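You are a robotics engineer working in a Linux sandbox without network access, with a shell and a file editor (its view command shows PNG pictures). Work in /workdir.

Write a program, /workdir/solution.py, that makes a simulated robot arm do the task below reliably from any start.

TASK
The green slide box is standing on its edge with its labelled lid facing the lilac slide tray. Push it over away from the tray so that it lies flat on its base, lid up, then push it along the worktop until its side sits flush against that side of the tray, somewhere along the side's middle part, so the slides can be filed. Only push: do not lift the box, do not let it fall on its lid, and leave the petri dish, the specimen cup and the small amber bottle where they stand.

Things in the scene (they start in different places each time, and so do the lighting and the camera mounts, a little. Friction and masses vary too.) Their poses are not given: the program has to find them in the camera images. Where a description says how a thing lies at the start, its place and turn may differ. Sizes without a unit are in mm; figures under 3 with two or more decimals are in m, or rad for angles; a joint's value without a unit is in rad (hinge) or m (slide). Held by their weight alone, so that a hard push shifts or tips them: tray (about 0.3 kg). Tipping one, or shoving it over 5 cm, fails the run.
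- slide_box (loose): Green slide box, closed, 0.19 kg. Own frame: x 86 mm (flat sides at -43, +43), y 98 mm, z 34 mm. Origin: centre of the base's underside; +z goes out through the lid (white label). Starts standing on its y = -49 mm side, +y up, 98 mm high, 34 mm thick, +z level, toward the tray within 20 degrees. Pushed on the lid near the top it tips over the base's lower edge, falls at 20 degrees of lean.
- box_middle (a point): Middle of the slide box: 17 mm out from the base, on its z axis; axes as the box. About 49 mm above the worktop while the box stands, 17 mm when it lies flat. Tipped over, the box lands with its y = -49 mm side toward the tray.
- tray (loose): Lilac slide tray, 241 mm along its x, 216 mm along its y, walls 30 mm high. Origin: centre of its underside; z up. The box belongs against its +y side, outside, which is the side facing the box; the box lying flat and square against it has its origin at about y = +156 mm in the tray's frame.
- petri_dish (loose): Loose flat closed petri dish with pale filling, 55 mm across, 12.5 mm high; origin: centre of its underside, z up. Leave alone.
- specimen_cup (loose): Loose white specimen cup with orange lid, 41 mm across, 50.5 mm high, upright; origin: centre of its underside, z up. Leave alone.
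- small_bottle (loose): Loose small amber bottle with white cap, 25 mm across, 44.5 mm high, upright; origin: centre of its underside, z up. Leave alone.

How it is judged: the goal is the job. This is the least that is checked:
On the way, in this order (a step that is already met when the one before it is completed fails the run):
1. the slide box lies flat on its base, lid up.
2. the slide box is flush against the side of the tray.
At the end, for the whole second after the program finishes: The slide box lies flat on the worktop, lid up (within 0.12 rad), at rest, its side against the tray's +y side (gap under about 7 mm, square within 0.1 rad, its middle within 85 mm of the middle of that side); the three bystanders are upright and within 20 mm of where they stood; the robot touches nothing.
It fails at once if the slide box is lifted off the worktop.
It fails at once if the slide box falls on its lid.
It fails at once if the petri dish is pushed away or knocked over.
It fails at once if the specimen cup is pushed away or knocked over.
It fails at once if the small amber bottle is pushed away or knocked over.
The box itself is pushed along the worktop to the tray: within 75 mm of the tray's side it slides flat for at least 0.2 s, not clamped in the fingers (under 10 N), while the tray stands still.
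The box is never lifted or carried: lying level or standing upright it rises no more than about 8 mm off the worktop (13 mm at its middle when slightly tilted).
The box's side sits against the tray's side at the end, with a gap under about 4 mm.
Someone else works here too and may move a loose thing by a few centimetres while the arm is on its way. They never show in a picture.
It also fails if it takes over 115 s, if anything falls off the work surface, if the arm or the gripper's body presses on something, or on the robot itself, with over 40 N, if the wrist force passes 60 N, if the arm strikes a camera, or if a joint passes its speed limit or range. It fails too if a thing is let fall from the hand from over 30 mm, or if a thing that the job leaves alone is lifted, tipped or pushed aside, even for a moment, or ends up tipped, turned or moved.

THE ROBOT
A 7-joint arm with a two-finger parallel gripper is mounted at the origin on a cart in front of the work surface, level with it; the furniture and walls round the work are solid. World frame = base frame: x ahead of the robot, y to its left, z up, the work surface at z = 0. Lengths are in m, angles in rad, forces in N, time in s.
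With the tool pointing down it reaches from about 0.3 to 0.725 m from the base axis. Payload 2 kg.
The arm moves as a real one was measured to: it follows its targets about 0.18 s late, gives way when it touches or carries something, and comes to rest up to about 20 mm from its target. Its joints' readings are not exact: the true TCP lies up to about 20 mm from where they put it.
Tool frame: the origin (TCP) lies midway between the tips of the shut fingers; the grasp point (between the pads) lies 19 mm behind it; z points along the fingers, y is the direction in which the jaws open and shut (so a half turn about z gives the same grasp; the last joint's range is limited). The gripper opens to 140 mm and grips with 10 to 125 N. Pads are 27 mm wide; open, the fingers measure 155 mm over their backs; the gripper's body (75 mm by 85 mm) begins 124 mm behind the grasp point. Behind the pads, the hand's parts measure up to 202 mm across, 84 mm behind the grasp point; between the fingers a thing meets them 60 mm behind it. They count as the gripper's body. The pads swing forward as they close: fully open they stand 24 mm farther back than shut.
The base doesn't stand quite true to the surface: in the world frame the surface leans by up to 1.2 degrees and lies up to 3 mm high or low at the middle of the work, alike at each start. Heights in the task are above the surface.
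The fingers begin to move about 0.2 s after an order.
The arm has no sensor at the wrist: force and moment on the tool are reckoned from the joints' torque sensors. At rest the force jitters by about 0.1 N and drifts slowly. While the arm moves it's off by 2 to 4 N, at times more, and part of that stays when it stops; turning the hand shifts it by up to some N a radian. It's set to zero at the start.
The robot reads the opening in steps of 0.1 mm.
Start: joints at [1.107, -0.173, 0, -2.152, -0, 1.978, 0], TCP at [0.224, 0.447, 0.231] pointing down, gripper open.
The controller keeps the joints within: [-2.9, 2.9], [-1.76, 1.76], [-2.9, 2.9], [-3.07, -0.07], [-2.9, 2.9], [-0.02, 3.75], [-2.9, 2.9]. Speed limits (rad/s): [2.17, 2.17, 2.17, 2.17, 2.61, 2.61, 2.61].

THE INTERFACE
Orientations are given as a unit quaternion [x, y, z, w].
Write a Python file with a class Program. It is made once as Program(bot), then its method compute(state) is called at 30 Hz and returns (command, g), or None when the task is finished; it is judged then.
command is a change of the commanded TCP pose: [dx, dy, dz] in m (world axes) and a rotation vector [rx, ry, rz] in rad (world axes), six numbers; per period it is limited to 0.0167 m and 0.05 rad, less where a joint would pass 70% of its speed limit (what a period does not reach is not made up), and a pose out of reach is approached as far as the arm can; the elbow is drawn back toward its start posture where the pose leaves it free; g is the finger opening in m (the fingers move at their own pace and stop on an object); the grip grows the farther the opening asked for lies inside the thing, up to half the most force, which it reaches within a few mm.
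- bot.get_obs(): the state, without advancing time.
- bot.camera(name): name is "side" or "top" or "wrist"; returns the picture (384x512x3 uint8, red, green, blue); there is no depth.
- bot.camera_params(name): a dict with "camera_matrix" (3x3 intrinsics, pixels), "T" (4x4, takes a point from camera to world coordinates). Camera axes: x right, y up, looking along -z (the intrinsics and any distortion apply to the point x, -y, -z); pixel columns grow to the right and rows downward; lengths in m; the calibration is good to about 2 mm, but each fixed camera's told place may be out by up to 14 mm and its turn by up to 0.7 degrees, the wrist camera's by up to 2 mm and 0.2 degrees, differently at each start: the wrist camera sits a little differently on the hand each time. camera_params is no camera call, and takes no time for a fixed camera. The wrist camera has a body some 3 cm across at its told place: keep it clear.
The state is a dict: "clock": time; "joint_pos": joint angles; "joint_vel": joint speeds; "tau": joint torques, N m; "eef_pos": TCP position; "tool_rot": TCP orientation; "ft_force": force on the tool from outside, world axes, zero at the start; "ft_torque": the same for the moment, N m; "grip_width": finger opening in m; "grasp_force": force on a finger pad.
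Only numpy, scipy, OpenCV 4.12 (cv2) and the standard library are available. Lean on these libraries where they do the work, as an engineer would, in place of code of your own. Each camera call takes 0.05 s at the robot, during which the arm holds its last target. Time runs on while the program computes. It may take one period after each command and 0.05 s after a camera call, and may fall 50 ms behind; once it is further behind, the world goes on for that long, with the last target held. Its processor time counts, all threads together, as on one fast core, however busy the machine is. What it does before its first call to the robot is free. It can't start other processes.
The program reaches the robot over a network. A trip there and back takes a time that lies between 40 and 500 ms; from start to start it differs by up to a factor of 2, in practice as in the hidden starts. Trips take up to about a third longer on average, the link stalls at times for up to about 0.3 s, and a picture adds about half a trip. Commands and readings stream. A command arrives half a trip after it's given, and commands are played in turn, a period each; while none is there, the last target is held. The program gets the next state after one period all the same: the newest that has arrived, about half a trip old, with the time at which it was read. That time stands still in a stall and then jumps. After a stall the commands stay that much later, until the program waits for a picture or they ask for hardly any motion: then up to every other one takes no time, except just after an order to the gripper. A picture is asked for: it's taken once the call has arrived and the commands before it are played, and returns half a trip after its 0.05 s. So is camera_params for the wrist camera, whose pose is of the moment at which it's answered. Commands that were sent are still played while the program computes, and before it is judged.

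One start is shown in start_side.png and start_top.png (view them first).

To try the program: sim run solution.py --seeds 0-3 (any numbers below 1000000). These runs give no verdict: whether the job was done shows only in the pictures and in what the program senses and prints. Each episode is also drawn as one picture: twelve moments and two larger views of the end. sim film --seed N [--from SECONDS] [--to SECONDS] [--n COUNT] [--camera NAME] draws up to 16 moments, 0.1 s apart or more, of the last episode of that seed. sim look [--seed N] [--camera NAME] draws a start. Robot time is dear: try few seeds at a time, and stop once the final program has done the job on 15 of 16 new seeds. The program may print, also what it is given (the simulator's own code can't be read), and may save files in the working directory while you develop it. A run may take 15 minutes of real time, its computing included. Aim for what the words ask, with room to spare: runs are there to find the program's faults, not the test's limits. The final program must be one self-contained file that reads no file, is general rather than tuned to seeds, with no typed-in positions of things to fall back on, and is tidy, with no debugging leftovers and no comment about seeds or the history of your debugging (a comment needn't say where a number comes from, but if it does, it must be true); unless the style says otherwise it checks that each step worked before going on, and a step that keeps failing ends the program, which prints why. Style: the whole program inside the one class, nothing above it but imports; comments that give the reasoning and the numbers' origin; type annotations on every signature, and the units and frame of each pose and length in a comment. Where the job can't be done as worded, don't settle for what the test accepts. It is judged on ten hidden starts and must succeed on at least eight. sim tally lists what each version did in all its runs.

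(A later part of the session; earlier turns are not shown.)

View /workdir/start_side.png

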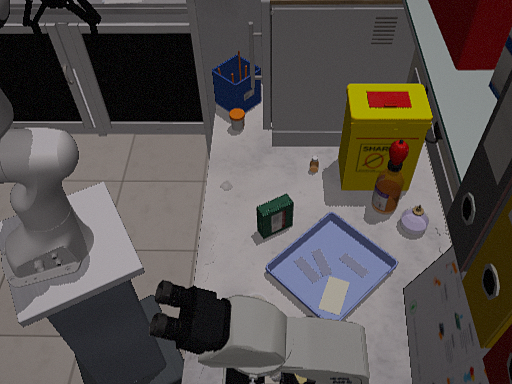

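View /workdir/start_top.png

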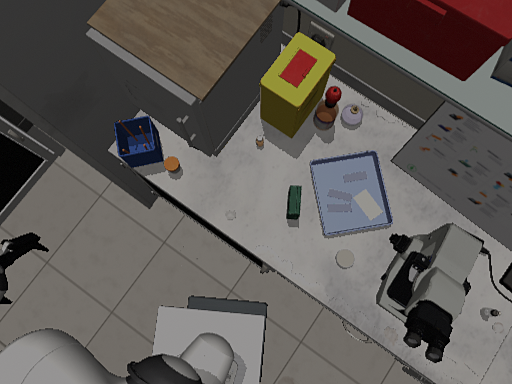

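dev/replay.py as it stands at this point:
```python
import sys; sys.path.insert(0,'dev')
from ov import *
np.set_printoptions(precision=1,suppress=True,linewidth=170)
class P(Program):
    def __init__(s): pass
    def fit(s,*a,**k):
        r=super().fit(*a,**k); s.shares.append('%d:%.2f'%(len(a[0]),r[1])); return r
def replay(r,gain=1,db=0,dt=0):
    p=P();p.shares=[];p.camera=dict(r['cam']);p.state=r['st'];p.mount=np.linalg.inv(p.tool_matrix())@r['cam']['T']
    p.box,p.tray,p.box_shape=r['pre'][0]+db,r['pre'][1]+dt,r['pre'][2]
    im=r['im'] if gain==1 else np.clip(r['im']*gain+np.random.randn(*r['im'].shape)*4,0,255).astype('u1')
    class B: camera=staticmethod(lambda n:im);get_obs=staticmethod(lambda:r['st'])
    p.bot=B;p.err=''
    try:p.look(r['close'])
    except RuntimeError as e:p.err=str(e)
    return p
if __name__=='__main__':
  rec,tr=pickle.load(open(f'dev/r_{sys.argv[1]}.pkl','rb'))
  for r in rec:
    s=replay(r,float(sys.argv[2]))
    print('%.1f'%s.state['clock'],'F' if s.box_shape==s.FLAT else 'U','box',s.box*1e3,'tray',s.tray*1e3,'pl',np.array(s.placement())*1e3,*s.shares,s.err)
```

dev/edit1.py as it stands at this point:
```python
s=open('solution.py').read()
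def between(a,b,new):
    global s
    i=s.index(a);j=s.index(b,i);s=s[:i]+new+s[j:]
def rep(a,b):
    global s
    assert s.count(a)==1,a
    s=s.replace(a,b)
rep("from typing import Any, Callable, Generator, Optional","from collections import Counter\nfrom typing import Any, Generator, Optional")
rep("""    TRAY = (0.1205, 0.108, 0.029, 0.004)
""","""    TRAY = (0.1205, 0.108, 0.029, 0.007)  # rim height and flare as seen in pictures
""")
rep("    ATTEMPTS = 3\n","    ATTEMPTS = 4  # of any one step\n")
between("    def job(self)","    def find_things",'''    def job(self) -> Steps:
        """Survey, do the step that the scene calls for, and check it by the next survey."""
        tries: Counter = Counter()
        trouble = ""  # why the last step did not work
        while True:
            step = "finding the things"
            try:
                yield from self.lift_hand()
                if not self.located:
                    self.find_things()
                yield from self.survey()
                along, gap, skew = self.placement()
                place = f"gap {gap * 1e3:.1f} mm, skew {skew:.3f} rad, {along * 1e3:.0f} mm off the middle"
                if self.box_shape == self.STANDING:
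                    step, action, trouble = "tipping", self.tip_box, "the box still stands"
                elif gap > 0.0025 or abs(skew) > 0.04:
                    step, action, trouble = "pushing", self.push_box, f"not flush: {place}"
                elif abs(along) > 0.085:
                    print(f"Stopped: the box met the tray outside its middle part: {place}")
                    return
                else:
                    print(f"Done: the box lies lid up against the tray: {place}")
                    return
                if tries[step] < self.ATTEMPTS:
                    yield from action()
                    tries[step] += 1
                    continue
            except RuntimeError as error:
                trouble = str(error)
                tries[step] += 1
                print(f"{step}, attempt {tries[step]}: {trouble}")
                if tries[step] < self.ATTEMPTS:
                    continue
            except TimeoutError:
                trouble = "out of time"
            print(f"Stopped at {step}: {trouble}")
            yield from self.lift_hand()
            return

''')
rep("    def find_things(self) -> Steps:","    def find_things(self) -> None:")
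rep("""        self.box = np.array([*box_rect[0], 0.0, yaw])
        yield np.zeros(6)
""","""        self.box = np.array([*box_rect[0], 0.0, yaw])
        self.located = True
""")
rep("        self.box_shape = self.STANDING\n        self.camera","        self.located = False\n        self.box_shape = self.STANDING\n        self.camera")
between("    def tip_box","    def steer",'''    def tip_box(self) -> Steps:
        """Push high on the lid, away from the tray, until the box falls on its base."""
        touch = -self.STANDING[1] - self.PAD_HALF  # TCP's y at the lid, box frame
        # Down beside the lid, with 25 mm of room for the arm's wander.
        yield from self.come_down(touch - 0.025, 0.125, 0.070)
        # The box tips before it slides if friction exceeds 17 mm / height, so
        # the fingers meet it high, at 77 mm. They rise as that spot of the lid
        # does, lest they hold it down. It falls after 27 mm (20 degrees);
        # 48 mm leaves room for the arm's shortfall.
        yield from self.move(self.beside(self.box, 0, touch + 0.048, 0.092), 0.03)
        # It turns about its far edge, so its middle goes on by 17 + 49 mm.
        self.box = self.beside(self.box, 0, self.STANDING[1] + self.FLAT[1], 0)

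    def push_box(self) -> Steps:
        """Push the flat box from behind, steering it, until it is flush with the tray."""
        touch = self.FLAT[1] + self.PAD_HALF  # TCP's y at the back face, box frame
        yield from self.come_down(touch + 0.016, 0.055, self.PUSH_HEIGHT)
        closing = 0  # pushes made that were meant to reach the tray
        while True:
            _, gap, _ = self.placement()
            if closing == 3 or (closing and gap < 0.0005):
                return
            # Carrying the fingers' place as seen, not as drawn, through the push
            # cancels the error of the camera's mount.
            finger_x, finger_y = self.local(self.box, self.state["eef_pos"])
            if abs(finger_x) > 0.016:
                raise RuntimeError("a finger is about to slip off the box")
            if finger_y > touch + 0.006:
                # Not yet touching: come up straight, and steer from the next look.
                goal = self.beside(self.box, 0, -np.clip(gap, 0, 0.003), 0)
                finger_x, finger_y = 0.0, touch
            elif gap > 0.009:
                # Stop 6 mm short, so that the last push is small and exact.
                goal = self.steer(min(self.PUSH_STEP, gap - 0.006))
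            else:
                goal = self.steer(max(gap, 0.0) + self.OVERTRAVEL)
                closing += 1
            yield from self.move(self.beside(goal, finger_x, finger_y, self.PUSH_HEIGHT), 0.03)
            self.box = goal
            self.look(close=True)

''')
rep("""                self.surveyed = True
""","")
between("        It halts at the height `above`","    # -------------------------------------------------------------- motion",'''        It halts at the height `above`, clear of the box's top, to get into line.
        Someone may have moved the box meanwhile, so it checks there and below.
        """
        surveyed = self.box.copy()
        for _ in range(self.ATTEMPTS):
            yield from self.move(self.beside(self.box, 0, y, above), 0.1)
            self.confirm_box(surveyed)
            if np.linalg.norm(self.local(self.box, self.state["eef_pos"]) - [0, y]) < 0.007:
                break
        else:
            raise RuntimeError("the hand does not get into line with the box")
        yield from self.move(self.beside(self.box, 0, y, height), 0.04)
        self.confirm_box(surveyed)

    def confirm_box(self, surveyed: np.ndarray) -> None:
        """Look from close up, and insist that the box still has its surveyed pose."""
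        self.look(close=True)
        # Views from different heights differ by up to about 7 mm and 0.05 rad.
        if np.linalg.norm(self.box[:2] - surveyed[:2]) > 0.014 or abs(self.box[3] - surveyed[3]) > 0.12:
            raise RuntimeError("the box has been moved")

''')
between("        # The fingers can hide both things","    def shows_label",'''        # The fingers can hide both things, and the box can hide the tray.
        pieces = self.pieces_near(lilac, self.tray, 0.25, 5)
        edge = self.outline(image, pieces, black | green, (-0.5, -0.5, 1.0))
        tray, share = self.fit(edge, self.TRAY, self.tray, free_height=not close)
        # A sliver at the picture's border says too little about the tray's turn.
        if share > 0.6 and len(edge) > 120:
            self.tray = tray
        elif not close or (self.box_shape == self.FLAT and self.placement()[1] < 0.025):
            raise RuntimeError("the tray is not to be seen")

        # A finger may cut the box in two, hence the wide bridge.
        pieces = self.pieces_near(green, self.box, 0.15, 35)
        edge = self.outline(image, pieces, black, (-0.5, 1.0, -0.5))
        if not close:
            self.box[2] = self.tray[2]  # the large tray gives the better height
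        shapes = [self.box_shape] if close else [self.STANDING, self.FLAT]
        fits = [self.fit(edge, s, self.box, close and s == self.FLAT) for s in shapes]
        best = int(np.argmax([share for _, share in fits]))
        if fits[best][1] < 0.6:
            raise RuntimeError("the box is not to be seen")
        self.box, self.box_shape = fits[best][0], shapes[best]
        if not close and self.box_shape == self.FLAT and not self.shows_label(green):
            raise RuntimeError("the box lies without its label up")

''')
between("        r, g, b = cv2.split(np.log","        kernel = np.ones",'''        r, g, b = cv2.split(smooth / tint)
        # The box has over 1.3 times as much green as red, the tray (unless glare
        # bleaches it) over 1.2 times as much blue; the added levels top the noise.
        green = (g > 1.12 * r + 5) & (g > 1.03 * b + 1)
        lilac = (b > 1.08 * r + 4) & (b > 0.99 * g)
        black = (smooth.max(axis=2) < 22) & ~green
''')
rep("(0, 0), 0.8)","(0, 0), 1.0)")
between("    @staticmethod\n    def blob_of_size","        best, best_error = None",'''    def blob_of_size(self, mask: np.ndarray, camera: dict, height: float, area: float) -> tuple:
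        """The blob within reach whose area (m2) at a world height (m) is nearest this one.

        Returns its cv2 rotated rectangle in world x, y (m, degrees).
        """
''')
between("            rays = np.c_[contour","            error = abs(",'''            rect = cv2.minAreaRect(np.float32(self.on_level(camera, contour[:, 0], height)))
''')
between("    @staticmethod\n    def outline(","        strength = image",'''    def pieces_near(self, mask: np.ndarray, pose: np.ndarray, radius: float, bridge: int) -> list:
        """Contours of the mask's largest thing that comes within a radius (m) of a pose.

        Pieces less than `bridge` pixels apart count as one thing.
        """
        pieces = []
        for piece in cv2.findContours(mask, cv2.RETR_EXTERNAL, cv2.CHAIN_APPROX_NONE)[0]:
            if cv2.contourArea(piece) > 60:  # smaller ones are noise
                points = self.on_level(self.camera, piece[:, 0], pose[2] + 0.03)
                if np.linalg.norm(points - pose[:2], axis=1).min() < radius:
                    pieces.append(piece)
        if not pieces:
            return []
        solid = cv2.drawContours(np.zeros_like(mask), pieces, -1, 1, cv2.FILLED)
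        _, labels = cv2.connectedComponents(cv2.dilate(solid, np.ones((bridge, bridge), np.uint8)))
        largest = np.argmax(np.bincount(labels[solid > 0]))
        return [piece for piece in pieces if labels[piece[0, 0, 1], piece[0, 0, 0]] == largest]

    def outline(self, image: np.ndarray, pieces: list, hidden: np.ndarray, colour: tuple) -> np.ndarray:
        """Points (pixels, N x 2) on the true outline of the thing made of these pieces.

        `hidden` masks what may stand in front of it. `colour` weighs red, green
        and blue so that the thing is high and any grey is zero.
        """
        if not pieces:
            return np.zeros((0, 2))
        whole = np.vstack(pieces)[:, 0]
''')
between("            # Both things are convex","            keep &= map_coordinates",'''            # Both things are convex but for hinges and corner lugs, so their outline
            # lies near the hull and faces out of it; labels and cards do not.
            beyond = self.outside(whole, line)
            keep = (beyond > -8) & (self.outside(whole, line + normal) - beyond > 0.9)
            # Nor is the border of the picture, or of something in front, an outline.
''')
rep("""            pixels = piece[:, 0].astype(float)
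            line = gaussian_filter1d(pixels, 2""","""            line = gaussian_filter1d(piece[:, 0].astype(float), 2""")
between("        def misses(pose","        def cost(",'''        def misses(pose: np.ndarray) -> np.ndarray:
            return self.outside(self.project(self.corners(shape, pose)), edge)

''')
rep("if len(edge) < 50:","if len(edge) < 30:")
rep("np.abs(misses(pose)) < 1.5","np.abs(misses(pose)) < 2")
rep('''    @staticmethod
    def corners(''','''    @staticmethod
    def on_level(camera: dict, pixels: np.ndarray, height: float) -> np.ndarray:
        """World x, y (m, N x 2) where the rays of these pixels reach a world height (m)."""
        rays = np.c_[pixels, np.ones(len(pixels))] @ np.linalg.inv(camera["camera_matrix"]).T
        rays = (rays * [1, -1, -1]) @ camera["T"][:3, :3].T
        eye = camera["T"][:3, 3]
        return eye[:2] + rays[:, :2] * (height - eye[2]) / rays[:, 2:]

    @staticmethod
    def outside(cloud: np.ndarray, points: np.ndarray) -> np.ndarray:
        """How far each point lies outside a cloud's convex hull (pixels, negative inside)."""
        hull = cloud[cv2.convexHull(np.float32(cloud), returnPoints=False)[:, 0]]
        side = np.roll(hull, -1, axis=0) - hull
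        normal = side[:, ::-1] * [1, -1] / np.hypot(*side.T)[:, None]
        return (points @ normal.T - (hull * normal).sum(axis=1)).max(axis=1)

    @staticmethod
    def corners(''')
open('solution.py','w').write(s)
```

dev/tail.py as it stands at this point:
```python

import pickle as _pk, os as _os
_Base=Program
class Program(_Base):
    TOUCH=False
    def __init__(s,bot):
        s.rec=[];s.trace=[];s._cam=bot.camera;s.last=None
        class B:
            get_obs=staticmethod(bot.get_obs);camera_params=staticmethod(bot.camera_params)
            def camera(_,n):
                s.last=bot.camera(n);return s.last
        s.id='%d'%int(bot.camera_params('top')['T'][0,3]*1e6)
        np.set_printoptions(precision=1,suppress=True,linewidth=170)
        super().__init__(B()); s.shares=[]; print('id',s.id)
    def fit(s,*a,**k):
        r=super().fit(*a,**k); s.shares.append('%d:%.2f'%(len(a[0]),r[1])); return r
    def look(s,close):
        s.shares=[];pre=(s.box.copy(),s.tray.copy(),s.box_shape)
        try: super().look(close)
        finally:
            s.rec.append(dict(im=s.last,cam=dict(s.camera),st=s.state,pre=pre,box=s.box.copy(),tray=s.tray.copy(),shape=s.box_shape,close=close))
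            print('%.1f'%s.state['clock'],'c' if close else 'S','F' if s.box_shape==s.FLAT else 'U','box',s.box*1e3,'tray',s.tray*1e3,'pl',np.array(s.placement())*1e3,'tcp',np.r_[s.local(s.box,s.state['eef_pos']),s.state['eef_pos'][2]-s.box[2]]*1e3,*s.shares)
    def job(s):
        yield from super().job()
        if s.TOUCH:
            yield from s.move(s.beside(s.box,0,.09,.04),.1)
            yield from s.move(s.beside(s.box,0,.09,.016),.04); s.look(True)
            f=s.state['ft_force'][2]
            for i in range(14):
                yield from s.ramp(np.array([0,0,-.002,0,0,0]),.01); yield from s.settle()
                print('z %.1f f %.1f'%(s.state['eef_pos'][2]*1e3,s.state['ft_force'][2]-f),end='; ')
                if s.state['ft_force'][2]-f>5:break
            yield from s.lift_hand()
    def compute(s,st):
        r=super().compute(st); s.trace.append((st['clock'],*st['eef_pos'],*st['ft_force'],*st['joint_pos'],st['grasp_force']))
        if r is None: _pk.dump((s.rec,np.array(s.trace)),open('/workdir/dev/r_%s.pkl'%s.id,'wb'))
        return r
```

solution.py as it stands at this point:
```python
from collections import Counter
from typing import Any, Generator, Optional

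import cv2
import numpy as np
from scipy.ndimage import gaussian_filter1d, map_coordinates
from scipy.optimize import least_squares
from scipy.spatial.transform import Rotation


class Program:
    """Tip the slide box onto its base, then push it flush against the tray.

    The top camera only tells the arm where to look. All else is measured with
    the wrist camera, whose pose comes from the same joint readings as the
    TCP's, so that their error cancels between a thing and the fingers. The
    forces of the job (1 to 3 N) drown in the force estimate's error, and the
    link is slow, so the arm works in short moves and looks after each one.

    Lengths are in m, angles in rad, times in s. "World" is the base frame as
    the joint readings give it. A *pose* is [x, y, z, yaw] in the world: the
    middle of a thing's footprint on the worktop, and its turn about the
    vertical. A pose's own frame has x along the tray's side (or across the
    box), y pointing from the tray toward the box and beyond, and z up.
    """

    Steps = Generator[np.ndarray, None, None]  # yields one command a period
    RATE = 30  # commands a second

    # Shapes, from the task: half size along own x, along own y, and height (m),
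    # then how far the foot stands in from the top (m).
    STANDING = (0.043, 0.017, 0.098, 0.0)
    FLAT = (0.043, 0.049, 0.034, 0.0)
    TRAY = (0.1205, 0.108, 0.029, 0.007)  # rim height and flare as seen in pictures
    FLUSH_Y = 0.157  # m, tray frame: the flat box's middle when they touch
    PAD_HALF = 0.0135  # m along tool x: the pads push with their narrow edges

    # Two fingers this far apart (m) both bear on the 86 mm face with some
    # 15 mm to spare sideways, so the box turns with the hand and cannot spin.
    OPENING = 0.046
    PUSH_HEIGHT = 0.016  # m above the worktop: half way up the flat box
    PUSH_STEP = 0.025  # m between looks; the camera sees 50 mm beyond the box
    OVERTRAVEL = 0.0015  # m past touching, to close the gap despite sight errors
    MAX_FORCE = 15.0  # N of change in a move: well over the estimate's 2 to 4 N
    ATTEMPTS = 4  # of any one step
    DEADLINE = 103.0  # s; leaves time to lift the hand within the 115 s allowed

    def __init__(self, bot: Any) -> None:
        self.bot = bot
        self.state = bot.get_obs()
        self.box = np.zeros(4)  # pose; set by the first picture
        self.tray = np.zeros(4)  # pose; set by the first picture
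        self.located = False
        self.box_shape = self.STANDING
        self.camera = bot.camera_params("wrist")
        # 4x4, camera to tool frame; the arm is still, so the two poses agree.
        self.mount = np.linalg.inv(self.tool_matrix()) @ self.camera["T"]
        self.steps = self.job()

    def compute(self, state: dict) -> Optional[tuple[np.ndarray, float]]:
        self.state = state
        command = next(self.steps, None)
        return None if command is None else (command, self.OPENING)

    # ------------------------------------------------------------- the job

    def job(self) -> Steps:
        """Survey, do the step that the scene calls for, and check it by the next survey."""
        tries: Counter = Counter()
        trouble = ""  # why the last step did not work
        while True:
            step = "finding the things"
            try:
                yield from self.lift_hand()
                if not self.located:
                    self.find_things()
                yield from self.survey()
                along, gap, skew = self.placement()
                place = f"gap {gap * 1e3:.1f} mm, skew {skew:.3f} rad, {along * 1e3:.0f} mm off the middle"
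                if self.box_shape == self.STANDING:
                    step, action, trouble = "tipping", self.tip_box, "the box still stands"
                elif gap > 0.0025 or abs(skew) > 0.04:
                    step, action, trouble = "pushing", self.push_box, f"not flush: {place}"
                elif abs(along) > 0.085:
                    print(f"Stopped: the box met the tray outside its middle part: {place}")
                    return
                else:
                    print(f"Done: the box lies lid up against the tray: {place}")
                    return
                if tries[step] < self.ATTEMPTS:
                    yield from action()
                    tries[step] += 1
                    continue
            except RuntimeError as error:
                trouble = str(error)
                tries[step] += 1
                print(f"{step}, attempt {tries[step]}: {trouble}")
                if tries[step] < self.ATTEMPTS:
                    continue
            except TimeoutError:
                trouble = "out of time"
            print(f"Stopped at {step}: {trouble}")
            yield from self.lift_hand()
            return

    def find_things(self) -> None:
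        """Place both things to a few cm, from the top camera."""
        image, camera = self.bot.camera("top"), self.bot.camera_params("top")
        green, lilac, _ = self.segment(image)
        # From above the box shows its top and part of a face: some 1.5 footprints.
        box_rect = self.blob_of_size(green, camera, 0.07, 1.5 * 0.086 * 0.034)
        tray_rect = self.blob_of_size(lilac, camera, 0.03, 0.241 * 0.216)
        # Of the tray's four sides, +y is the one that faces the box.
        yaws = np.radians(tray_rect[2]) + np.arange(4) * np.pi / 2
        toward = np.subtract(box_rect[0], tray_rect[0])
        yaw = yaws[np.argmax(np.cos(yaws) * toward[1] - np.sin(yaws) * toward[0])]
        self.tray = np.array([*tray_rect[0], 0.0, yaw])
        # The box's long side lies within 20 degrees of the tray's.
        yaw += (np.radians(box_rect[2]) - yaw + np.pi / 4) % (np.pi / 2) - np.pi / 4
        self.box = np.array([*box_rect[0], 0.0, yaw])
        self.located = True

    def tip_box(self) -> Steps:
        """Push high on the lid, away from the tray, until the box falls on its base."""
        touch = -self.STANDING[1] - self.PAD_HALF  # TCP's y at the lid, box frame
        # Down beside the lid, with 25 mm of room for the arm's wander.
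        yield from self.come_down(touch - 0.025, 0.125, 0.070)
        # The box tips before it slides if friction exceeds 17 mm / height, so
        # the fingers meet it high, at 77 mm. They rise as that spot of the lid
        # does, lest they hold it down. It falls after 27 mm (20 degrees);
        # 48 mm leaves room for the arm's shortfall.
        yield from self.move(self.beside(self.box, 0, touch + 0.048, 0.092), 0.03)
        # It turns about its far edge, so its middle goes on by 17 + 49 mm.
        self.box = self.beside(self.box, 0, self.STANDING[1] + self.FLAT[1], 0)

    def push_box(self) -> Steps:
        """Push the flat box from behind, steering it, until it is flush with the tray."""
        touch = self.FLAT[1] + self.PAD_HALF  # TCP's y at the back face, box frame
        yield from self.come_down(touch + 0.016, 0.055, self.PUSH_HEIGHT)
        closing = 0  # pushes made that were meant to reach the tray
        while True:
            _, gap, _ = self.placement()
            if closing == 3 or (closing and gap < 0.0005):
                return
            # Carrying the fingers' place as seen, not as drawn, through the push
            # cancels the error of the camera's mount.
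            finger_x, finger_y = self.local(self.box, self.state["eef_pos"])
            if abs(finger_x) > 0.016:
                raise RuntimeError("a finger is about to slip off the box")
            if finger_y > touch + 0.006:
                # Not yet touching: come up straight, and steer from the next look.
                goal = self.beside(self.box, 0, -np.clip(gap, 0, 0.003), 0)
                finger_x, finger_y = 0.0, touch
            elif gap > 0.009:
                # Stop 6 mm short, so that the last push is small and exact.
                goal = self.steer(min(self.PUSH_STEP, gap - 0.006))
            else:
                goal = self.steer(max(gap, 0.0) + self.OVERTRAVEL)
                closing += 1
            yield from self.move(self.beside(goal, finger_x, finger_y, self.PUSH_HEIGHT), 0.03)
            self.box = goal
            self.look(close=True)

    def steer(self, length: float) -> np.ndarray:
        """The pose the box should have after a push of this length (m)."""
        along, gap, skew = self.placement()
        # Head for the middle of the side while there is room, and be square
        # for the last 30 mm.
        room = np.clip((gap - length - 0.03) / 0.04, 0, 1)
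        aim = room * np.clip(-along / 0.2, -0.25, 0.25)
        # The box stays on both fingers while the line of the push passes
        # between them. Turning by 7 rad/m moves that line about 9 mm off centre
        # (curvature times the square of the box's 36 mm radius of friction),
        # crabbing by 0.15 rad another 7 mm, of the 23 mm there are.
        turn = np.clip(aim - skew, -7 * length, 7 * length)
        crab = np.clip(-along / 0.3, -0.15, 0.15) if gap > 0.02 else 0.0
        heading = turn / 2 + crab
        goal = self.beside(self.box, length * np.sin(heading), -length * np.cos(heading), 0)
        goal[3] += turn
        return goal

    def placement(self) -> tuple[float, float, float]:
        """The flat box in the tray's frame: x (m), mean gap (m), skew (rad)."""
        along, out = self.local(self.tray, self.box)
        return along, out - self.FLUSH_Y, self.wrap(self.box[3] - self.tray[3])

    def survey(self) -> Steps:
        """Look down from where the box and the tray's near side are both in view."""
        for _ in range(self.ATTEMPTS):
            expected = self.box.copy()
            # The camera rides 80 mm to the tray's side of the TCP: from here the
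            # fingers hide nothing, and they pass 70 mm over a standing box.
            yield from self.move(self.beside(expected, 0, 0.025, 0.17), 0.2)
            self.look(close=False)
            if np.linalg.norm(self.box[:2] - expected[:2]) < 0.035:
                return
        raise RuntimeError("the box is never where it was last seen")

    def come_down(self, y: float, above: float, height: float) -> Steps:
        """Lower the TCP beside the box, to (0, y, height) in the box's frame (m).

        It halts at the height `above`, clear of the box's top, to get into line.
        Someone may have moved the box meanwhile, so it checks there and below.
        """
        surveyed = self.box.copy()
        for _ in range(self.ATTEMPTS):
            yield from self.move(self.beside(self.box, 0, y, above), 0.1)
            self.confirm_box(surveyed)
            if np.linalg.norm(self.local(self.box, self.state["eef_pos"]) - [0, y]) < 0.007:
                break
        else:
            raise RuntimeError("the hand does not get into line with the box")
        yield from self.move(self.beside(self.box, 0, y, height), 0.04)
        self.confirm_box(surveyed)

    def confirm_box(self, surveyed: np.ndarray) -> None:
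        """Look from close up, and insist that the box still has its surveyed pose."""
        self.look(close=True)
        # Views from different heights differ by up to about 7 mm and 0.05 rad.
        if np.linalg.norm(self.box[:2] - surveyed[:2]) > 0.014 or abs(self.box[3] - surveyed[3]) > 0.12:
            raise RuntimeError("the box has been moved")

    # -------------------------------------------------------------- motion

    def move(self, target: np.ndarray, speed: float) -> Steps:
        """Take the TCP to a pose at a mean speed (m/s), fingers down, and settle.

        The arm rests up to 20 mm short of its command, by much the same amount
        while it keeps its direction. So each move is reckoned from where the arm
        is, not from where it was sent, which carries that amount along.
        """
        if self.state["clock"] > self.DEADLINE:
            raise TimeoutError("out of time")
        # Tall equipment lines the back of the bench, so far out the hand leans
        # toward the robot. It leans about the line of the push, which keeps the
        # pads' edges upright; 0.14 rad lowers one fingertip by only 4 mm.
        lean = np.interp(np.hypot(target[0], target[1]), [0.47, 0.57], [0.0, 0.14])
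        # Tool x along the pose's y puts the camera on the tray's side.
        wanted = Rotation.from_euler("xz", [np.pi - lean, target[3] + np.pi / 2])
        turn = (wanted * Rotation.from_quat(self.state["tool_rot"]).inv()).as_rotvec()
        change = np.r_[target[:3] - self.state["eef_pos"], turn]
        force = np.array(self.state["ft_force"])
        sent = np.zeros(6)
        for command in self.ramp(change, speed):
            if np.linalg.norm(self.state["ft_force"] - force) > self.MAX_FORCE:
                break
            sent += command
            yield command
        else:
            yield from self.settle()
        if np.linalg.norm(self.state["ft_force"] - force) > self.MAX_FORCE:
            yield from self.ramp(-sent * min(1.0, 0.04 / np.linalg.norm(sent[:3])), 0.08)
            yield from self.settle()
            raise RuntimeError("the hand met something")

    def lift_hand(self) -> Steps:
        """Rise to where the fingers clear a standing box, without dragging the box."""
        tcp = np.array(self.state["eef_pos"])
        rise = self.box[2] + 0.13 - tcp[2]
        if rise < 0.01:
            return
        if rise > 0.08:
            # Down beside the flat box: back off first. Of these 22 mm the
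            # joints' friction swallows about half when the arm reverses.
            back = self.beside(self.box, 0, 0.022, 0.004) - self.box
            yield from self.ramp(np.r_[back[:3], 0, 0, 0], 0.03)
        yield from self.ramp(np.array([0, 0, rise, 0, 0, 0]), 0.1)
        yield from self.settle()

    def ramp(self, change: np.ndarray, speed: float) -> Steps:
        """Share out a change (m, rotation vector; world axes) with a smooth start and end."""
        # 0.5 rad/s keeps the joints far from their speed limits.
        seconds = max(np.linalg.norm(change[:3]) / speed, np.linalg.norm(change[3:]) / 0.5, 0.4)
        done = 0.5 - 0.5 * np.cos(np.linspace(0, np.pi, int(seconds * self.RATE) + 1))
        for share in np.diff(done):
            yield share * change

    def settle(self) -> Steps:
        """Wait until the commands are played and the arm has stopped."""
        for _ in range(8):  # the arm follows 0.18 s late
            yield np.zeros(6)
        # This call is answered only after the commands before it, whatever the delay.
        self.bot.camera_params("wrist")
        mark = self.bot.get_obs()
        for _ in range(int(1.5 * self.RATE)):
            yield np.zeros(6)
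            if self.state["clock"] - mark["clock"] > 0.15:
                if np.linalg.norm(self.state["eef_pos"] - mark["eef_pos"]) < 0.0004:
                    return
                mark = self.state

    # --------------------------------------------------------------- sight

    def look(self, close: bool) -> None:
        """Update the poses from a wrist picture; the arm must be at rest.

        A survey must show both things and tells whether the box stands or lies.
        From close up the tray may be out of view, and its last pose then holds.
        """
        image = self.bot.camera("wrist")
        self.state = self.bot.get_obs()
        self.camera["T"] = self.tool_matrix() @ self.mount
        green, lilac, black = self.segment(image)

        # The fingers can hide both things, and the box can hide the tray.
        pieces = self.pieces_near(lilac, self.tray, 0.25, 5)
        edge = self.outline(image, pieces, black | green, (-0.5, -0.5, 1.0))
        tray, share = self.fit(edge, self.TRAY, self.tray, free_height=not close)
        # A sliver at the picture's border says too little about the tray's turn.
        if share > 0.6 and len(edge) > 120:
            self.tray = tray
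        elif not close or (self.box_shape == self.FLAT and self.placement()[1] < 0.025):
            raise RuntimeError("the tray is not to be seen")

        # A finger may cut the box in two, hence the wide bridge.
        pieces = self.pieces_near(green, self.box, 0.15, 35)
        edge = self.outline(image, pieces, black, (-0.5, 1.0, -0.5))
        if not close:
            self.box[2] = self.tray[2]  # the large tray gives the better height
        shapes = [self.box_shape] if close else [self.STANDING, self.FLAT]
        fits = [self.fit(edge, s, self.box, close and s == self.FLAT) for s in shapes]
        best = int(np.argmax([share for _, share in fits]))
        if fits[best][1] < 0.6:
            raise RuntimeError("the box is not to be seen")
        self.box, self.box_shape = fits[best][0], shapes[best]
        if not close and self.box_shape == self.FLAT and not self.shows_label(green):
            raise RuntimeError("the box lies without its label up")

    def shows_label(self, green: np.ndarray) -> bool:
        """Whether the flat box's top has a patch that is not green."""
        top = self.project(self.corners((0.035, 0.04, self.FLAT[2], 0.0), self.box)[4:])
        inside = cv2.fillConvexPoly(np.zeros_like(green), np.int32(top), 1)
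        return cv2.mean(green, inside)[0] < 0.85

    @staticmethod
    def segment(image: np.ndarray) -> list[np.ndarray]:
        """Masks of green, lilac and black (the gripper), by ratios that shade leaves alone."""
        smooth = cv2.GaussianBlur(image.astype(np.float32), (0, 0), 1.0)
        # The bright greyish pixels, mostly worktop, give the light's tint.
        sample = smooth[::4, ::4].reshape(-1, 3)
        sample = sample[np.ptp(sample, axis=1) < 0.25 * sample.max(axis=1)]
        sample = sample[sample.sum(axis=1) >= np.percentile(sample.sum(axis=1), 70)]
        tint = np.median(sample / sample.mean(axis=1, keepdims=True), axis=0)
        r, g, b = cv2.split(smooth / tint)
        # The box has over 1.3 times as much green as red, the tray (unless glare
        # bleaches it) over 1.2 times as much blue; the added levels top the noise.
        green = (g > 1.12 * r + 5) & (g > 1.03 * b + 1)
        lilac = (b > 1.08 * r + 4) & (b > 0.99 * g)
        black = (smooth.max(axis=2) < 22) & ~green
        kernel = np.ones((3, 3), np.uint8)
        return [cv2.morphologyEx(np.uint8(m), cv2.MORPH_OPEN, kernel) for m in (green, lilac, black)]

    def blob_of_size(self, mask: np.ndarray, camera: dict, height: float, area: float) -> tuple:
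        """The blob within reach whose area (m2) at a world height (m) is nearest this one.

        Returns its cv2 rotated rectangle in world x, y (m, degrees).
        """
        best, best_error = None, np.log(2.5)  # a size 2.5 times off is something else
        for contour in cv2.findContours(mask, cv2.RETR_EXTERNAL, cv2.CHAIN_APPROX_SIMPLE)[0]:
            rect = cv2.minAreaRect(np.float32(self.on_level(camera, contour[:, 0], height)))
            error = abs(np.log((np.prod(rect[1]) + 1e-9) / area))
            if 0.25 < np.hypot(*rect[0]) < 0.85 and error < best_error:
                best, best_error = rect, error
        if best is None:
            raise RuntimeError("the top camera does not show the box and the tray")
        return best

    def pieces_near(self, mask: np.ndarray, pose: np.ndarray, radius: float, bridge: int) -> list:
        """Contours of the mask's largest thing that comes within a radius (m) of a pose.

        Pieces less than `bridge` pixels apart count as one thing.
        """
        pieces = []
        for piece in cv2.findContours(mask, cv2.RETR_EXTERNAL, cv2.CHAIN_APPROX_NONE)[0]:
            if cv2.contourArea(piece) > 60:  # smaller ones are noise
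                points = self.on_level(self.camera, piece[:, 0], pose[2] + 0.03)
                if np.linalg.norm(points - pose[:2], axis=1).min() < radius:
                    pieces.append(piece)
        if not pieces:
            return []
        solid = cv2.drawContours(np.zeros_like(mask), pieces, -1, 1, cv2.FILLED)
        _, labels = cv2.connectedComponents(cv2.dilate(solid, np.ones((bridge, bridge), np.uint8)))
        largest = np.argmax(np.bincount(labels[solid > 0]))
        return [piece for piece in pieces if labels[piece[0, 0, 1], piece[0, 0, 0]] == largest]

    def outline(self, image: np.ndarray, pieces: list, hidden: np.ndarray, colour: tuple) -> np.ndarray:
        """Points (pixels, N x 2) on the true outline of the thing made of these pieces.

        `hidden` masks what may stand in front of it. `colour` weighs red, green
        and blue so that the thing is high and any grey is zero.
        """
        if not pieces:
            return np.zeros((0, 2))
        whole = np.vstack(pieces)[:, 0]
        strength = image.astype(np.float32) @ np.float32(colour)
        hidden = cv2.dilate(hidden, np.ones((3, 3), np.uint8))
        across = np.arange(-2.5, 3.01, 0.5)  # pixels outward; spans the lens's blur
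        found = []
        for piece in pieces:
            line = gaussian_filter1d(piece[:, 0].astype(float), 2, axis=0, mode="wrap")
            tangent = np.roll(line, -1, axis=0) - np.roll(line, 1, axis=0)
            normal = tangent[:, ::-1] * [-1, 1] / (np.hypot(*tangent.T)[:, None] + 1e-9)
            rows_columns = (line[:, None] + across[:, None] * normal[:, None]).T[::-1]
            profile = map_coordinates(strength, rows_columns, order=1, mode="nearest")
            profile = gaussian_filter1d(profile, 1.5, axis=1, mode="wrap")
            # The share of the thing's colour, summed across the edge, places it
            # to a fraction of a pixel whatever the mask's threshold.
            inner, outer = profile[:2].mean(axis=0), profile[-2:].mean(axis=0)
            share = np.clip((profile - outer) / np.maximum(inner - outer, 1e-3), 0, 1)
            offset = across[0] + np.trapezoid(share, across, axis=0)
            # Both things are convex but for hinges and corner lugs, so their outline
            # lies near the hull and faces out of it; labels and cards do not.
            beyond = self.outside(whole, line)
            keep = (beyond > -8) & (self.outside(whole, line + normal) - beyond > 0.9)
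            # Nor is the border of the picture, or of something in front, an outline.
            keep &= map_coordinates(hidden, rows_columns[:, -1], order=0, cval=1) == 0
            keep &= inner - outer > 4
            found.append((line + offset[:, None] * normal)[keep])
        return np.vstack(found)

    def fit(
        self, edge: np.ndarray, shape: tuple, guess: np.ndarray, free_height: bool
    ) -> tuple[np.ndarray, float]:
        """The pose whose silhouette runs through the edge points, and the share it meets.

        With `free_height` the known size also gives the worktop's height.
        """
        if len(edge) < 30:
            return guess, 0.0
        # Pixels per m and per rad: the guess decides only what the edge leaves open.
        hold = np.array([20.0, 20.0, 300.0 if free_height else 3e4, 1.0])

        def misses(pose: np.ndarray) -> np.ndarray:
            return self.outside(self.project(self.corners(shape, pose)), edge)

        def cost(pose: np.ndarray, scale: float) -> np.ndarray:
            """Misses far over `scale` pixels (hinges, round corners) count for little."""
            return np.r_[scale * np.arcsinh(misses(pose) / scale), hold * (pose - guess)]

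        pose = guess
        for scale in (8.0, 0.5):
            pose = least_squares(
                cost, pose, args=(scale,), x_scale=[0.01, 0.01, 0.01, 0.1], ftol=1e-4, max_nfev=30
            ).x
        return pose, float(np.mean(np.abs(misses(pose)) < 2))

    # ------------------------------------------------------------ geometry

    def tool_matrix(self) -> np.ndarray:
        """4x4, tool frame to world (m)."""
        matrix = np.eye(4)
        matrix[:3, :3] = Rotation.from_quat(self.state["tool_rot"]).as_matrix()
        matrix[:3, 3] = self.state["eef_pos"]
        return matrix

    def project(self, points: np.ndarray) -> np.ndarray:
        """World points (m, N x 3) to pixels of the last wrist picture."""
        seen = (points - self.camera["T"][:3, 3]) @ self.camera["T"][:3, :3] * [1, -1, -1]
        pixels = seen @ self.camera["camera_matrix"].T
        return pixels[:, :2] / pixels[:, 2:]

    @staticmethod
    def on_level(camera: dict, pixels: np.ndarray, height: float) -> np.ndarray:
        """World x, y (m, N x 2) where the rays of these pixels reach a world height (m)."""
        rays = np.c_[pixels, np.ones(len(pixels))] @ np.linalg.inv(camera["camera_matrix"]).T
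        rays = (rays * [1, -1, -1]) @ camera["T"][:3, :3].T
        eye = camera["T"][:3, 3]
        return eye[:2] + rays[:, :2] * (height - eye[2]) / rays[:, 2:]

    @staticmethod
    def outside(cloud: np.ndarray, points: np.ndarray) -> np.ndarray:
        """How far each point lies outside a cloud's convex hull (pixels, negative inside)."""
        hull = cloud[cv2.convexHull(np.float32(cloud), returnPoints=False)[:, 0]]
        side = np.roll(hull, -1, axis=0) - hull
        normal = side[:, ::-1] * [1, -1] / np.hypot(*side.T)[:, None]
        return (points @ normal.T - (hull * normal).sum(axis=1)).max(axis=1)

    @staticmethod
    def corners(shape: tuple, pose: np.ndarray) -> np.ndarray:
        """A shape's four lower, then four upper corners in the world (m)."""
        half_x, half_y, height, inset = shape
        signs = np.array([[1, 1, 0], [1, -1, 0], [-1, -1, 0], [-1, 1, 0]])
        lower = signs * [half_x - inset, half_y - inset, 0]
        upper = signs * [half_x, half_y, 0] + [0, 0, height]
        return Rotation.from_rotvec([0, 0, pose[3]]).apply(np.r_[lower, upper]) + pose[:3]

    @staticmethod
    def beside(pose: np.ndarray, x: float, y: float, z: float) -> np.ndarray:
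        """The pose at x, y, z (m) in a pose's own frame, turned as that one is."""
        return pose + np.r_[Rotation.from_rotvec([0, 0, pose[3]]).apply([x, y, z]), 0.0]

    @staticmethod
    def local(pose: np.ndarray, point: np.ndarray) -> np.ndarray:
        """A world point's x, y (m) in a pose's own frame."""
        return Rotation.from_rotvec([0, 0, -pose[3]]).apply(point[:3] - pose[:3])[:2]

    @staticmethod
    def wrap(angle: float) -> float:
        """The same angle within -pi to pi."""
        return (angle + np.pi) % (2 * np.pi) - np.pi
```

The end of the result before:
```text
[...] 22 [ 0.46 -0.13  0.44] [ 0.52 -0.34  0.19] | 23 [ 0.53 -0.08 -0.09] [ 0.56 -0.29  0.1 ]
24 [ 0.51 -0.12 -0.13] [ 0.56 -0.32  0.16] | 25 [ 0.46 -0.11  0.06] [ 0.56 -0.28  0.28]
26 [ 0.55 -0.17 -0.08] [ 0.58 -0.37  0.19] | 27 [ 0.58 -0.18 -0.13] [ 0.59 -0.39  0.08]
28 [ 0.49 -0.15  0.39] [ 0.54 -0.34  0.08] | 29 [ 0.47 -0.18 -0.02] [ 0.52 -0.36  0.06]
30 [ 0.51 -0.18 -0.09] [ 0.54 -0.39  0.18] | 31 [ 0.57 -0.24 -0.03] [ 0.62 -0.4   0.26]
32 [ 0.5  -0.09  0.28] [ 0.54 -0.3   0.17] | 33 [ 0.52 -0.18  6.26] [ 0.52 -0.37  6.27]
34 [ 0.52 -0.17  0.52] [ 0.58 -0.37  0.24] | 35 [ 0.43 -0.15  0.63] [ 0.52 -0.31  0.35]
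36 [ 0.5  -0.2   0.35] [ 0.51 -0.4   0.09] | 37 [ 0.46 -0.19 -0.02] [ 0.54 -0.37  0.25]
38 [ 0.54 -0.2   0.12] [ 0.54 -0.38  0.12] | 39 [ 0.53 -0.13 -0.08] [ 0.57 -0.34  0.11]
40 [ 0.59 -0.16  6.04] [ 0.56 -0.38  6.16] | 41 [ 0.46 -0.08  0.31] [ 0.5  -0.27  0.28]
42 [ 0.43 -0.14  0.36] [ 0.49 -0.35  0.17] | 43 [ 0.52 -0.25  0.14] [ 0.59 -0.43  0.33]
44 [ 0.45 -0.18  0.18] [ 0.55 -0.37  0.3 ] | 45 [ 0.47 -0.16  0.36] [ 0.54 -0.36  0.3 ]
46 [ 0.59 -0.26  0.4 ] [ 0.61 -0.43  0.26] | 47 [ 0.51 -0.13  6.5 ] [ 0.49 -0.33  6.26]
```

```bash
cd /workdir; cat > dev/edit2.py <<'E'
exec(open('dev/edit1.py').read().split('rep("from typing')[0])
rep("""        if not close:
            self.box[2] = self.tray[2]  # the large tray gives the better height
        shapes = [self.box_shape] if close else [self.STANDING, self.FLAT]
        fits = [self.fit(edge, s, self.box, close and s == self.FLAT) for s in shapes]
        best = int(np.argmax([share for _, share in fits]))
        if fits[best][1] < 0.6:
""","""        if close and self.box_shape == self.STANDING:
            # It shows only between the fingers: too little for a new pose, but
            # enough to tell that it has left the old one (8 pixels is about 8 mm).
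            misses = self.outside(self.project(self.corners(self.STANDING, self.box)), edge)
            if len(edge) < 20 or np.mean(np.abs(misses) < 8) < 0.7:
                raise RuntimeError("the box has been moved")
            return
        if not close:
            self.box[2] = self.tray[2]  # from afar the large tray gives the better height
        shapes = [self.FLAT] if close else [self.STANDING, self.FLAT]
        fits = [self.fit(edge, shape, self.box, free_height=close) for shape in shapes]
        best = int(np.argmax([share for _, share in fits]))
        if fits[best][1] < 0.5:
""")
rep("if len(edge) < 30:","if len(edge) < 60:")
open('solution.py','w').write(s)
t=open('dev/tail.py').read()
i=t.index("    def job(s)");j=t.index("    def compute")
t=t[:i]+'''    def push_box(s):
        yield from super().push_box()
        if s.TOUCH:
            for i in range(4):
                yield from s.ramp(np.r_[(s.beside(s.box,0,-.0015,0)-s.box)[:3],0,0,0],.01); yield from s.settle(); s.look(True)
'''+t[j:]
open('dev/tail.py','w').write(t)
E
python3 dev/edit2.py; python3 dev/replay.py 226034 0.5 | head -4
cat solution.py dev/tail.py | sed 's/TOUCH=False/TOUCH=True/' > dev/d.py; sim run dev/d.py --seeds 40,15,20
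```

```text
5.5 U box [ 490.  -131.3    5.2 -118.7] tray [ 541.6 -330.9    5.2  162.8] pl [ -18.6   48.3 -281.5] 314:0.96 203:0.60 203:0.38 
8.6 U box [ 490.  -131.1    5.2 -116.9] tray [ 540.7 -332.2    5.2  167.9] pl [ -16.4   49.7 -284.8] 498:0.98 
11.5 U box [ 490.6 -132.9    5.2 -109.9] tray [ 541.3 -330.4    5.2  172.3] pl [ -16.1   46.3 -282.2] 561:0.97 
18.6 F box [497.2 -58.1   3.5 -72. ] tray [ 542.7 -333.1    3.5  158.6] pl [  -1.5  121.7 -230.6] 249:0.98 248:0.19 248:1.00 
seed 40: ran (45.0 s, 0.32 s of it while the program computed)
  peaks (forces smoothed over 0.04 s; joint_speed as a share of its limit): {'wrist_N': 37.0, 'joint_speed': 0.31}
  printed:
    id 198577
    5.6 S U box [ 585.9 -160.7    6.7  -90.9] tray [ 596.5 -379.3    6.7    6.7] pl [ -9.2  61.7 -97.6] tcp [-30.9  21.  160.3] 345:0.98 199:0.69 199:0.49
    7.9 c U box [ 585.9 -160.7    6.7  -90.9] tray [ 595.9 -379.4    6.6   10.2] pl [  -7.8   61.8 -101. ] tcp [  0.9 -52.4 123.4] 478:0.97
    10.3 c U box [ 585.9 -160.7    6.7  -90.9] tray [ 596.5 -378.7    6.6   13.7] pl [  -7.6   61.1 -104.6] tcp [  6.  -55.4  72.7] 528:0.97
    16.6 S F box [595.3 -87.6   7.6 -80.4] tray [ 596.4 -380.     7.6    1. ] pl [ -0.8 135.4 -81.4] tcp [ -2.4  22.3 168.5] 223:0.96 257:0.21 257:1.00
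    pushing, attempt 1: the hand met something
    23.1 S F box [595.6 -87.    7.5 -86. ] tray [ 596.7 -379.4    7.6   -0.5] pl [ -1.2 135.4 -85.6] tcp [  5.1  36.7 172.2] 179:0.97 260:0.19 260:1.00
    25.7 c F box [594.8 -83.8   3.1 -79.1] tray [ 596.7 -379.4    7.6   -0.5] pl [ -2.1 138.6 -78.6] tcp [-11.1  42.8  70.3] 0:0.00 338:0.96
    pushing, attempt 2: the hand met something
    31.8 S F box [595.7 -86.5   7.5 -86.2] tray [ 596.7 -378.9    7.5   -0.8] pl [ -1.2 135.4 -85.4] tcp [  3.7  39.3 171.5] 156:0.96 260:0.20 260:1.00
    pushing, attempt 3: the hand met something
    38.6 S F box [595.9 -86.5   7.4 -84. ] tray [ 596.9 -378.8    7.4   -0.6] pl [ -1.2 135.4 -83.3] tcp [  3.4  40.6 171.8] 133:0.97 260:0.20 260:1.00
    pushing, attempt 4: the hand met something
    Stopped at pushing: the hand met something
seed 15: ran (21.72 s, 0.3 s of it while the program computed)
  peaks (forces smoothed over 0.04 s; joint_speed as a share of its limit): {'wrist_N': 2.58, 'joint_speed': 0.44}
  printed:
    id 215593
    4.7 S U box [471.3 -73.7   5.7 473.2] tray [ 544.3 -267.8    5.7  255.8] pl [-21.5  49.3 217.4] tcp [ -7.7  47.3 162.6] 311:0.98 206:0.62 206:0.36
    7.5 c U box [471.3 -73.7   5.7 473.2] tray [ 543.4 -268.3    5.7  262.1] pl [-19.2  49.6 211.1] tcp [  0.7 -54.1 124.5] 493:0.98
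    tipping, attempt 1: the box has been moved
    9.5 S U box [471.  -74.7   6.7 469.3] tray [ 543.7 -268.8    6.7  258.4] pl [-20.7  49.3 210.9] tcp [ 14.8  19.1 167.9] 357:0.98 199:0.63 199:0.37
    11.9 c U box [471.  -74.7   6.7 469.3] tray [ 543.5 -268.6    6.7  263.5] pl [-19.5  49.1 205.7] tcp [-14.4 -49.5 124.3] 487:0.98
    tipping, attempt 2: the box has been moved
    13.9 S U box [470.8 -74.5   6.5 469.6] tray [ 543.7 -268.4    6.5  258.1] pl [-21.   49.1 211.4] tcp [ 14.1  17.8 171.4] 378:0.93 195:0.63 195:0.37
    16.1 c U box [470.8 -74.5   6.5 469.6] tray [ 543.5 -268.5    6.5  263.2] pl [-19.7  49.2 206.3] tcp [-13.8 -48.7 123.8] 486:0.98
    tipping, attempt 3: the box has been moved
    18.0 S U box [470.6 -74.6   6.6 473.7] tray [ 543.7 -268.4    6.6  258.9] pl [-21.1  49.1 214.8] tcp [ 14.9  19.3 170.7] 364:0.96 194:0.62 194:0.38
    20.2 c U box [470.6 -74.6   6.6 473.7] tray [ 543.4 -268.7    6.6  263.2] pl [-19.8  49.4 210.5] tcp [-14.5 -49.8 124. ] 487:0.98
    tipping, attempt 4: the box has been moved
    Stopped at tipping: the box has been moved
seed 20: ran (42.61 s, 0.31 s of it while the program computed)
  peaks (forces smoothed over 0.04 s; joint_speed as a share of its limit): {'wrist_N': 2.4, 'joint_speed': 0.44}
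  printed:
    id 237883
    6.2 S U box [ 408.9 -196.7    4.9  518.8] tray [ 455.8 -378.     4.9  167.7] pl [-15.9  29.6 351.2] tcp [-14.8  34.8 163.5] 400:0.88 200:0.83 200:0.38
    8.8 c U box [ 408.9 -196.7    4.9  518.8] tray [ 455.4 -377.1    4.9  171.7] pl [-15.   28.7 347.1] tcp [  0.4 -54.4 123.5] 536:0.97
    tipping, attempt 1: the box has been moved
    10.9 S U box [ 408.5 -197.1    6.3  511.3] tray [ 455.1 -378.4    6.3  167.6] pl [-15.7  29.6 343.7] tcp [ 10.   15.7 169.5] 387:0.98 167:0.99 167:0.60
    13.4 c U box [ 408.5 -197.1    6.3  511.3] tray [ 455.4 -377.6    6.3  173.6] pl [-15.1  28.9 337.7] tcp [ -9.8 -46.4 123.6] 507:0.96
    15.2 c U box [ 408.5 -197.1    6.3  511.3] tray [ 455.2 -377.5    6.2  172. ] pl [-15.2  28.7 339.3] tcp [ -0.8 -53.7 126. ] 531:0.97
    17.9 c U box [ 408.5 -197.1    6.3  511.3] tray [ 456.  -376.3    6.2  177.7] pl [-15.1  27.8 333.6] tcp [  2.9 -60.8  72.1] 581:0.95
    tipping, attempt 2: the box has been moved
    21.5 S U box [ 408.8 -196.3    6.3  514.6] tray [ 455.3 -377.9    6.3  168.4] pl [-15.4  29.8 346.3] tcp [  3.   28.1 172.6] 361:0.98 192:0.84 192:0.51
    24.0 c U box [ 408.8 -196.3    6.3  514.6] tray [ 455.3 -377.6    6.3  173.7] pl [-14.4  29.6 340.9] tcp [ -9.7 -47.9 123. ] 509:0.96
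    25.8 c U box [ 408.8 -196.3    6.3  514.6] tray [ 455.1 -377.6    6.2  170.9] pl [-14.7  29.6 343.7] tcp [ -3.5 -55.  126.4] 536:0.97
    28.5 c U box [ 408.8 -196.3    6.3  514.6] tray [ 455.9 -376.4    6.2  177.4] pl [-14.5  28.6 337.2] tcp [  2.9 -61.   72.2] 580:0.95
    tipping, attempt 3: the box has been moved
    32.1 S U box [ 408.6 -196.7    6.4  512.5] tray [ 455.  -378.3    6.4  168.2] pl [-15.3  29.8 344.3] tcp [  3.7  28.2 172.9] 362:0.98 194:0.84 194:0.51
    34.7 c U box [ 408.6 -196.7    6.4  512.5] tray [ 455.3 -377.6    6.4  173.6] pl [-14.7  29.3 338.9] tcp [ -7.  -46.1 123.1] 506:0.97
    36.6 c U box [ 408.6 -196.7    6.4  512.5] tray [ 455.2 -377.6    6.3  171.4] pl [-15.   29.2 341.1] tcp [ -3.4 -55.  126.4] 537:0.97
    39.5 c U box [ 408.6 -196.7    6.4  512.5] tray [ 455.8 -376.7    6.3  177.9] pl [-14.6  28.5 334.6] tcp [  1.6 -61.7  72.1] 580:0.95
    tipping, attempt 4: the box has been moved
    Stopped at tipping: the box has been moved
seed 15 drawn, picture: /workdir/pics/film_8_15.png
seed 20 drawn, picture: /workdir/pics/film_8_20.png
seed 40 drawn, picture: /workdir/pics/film_8_40.png
3 run
```

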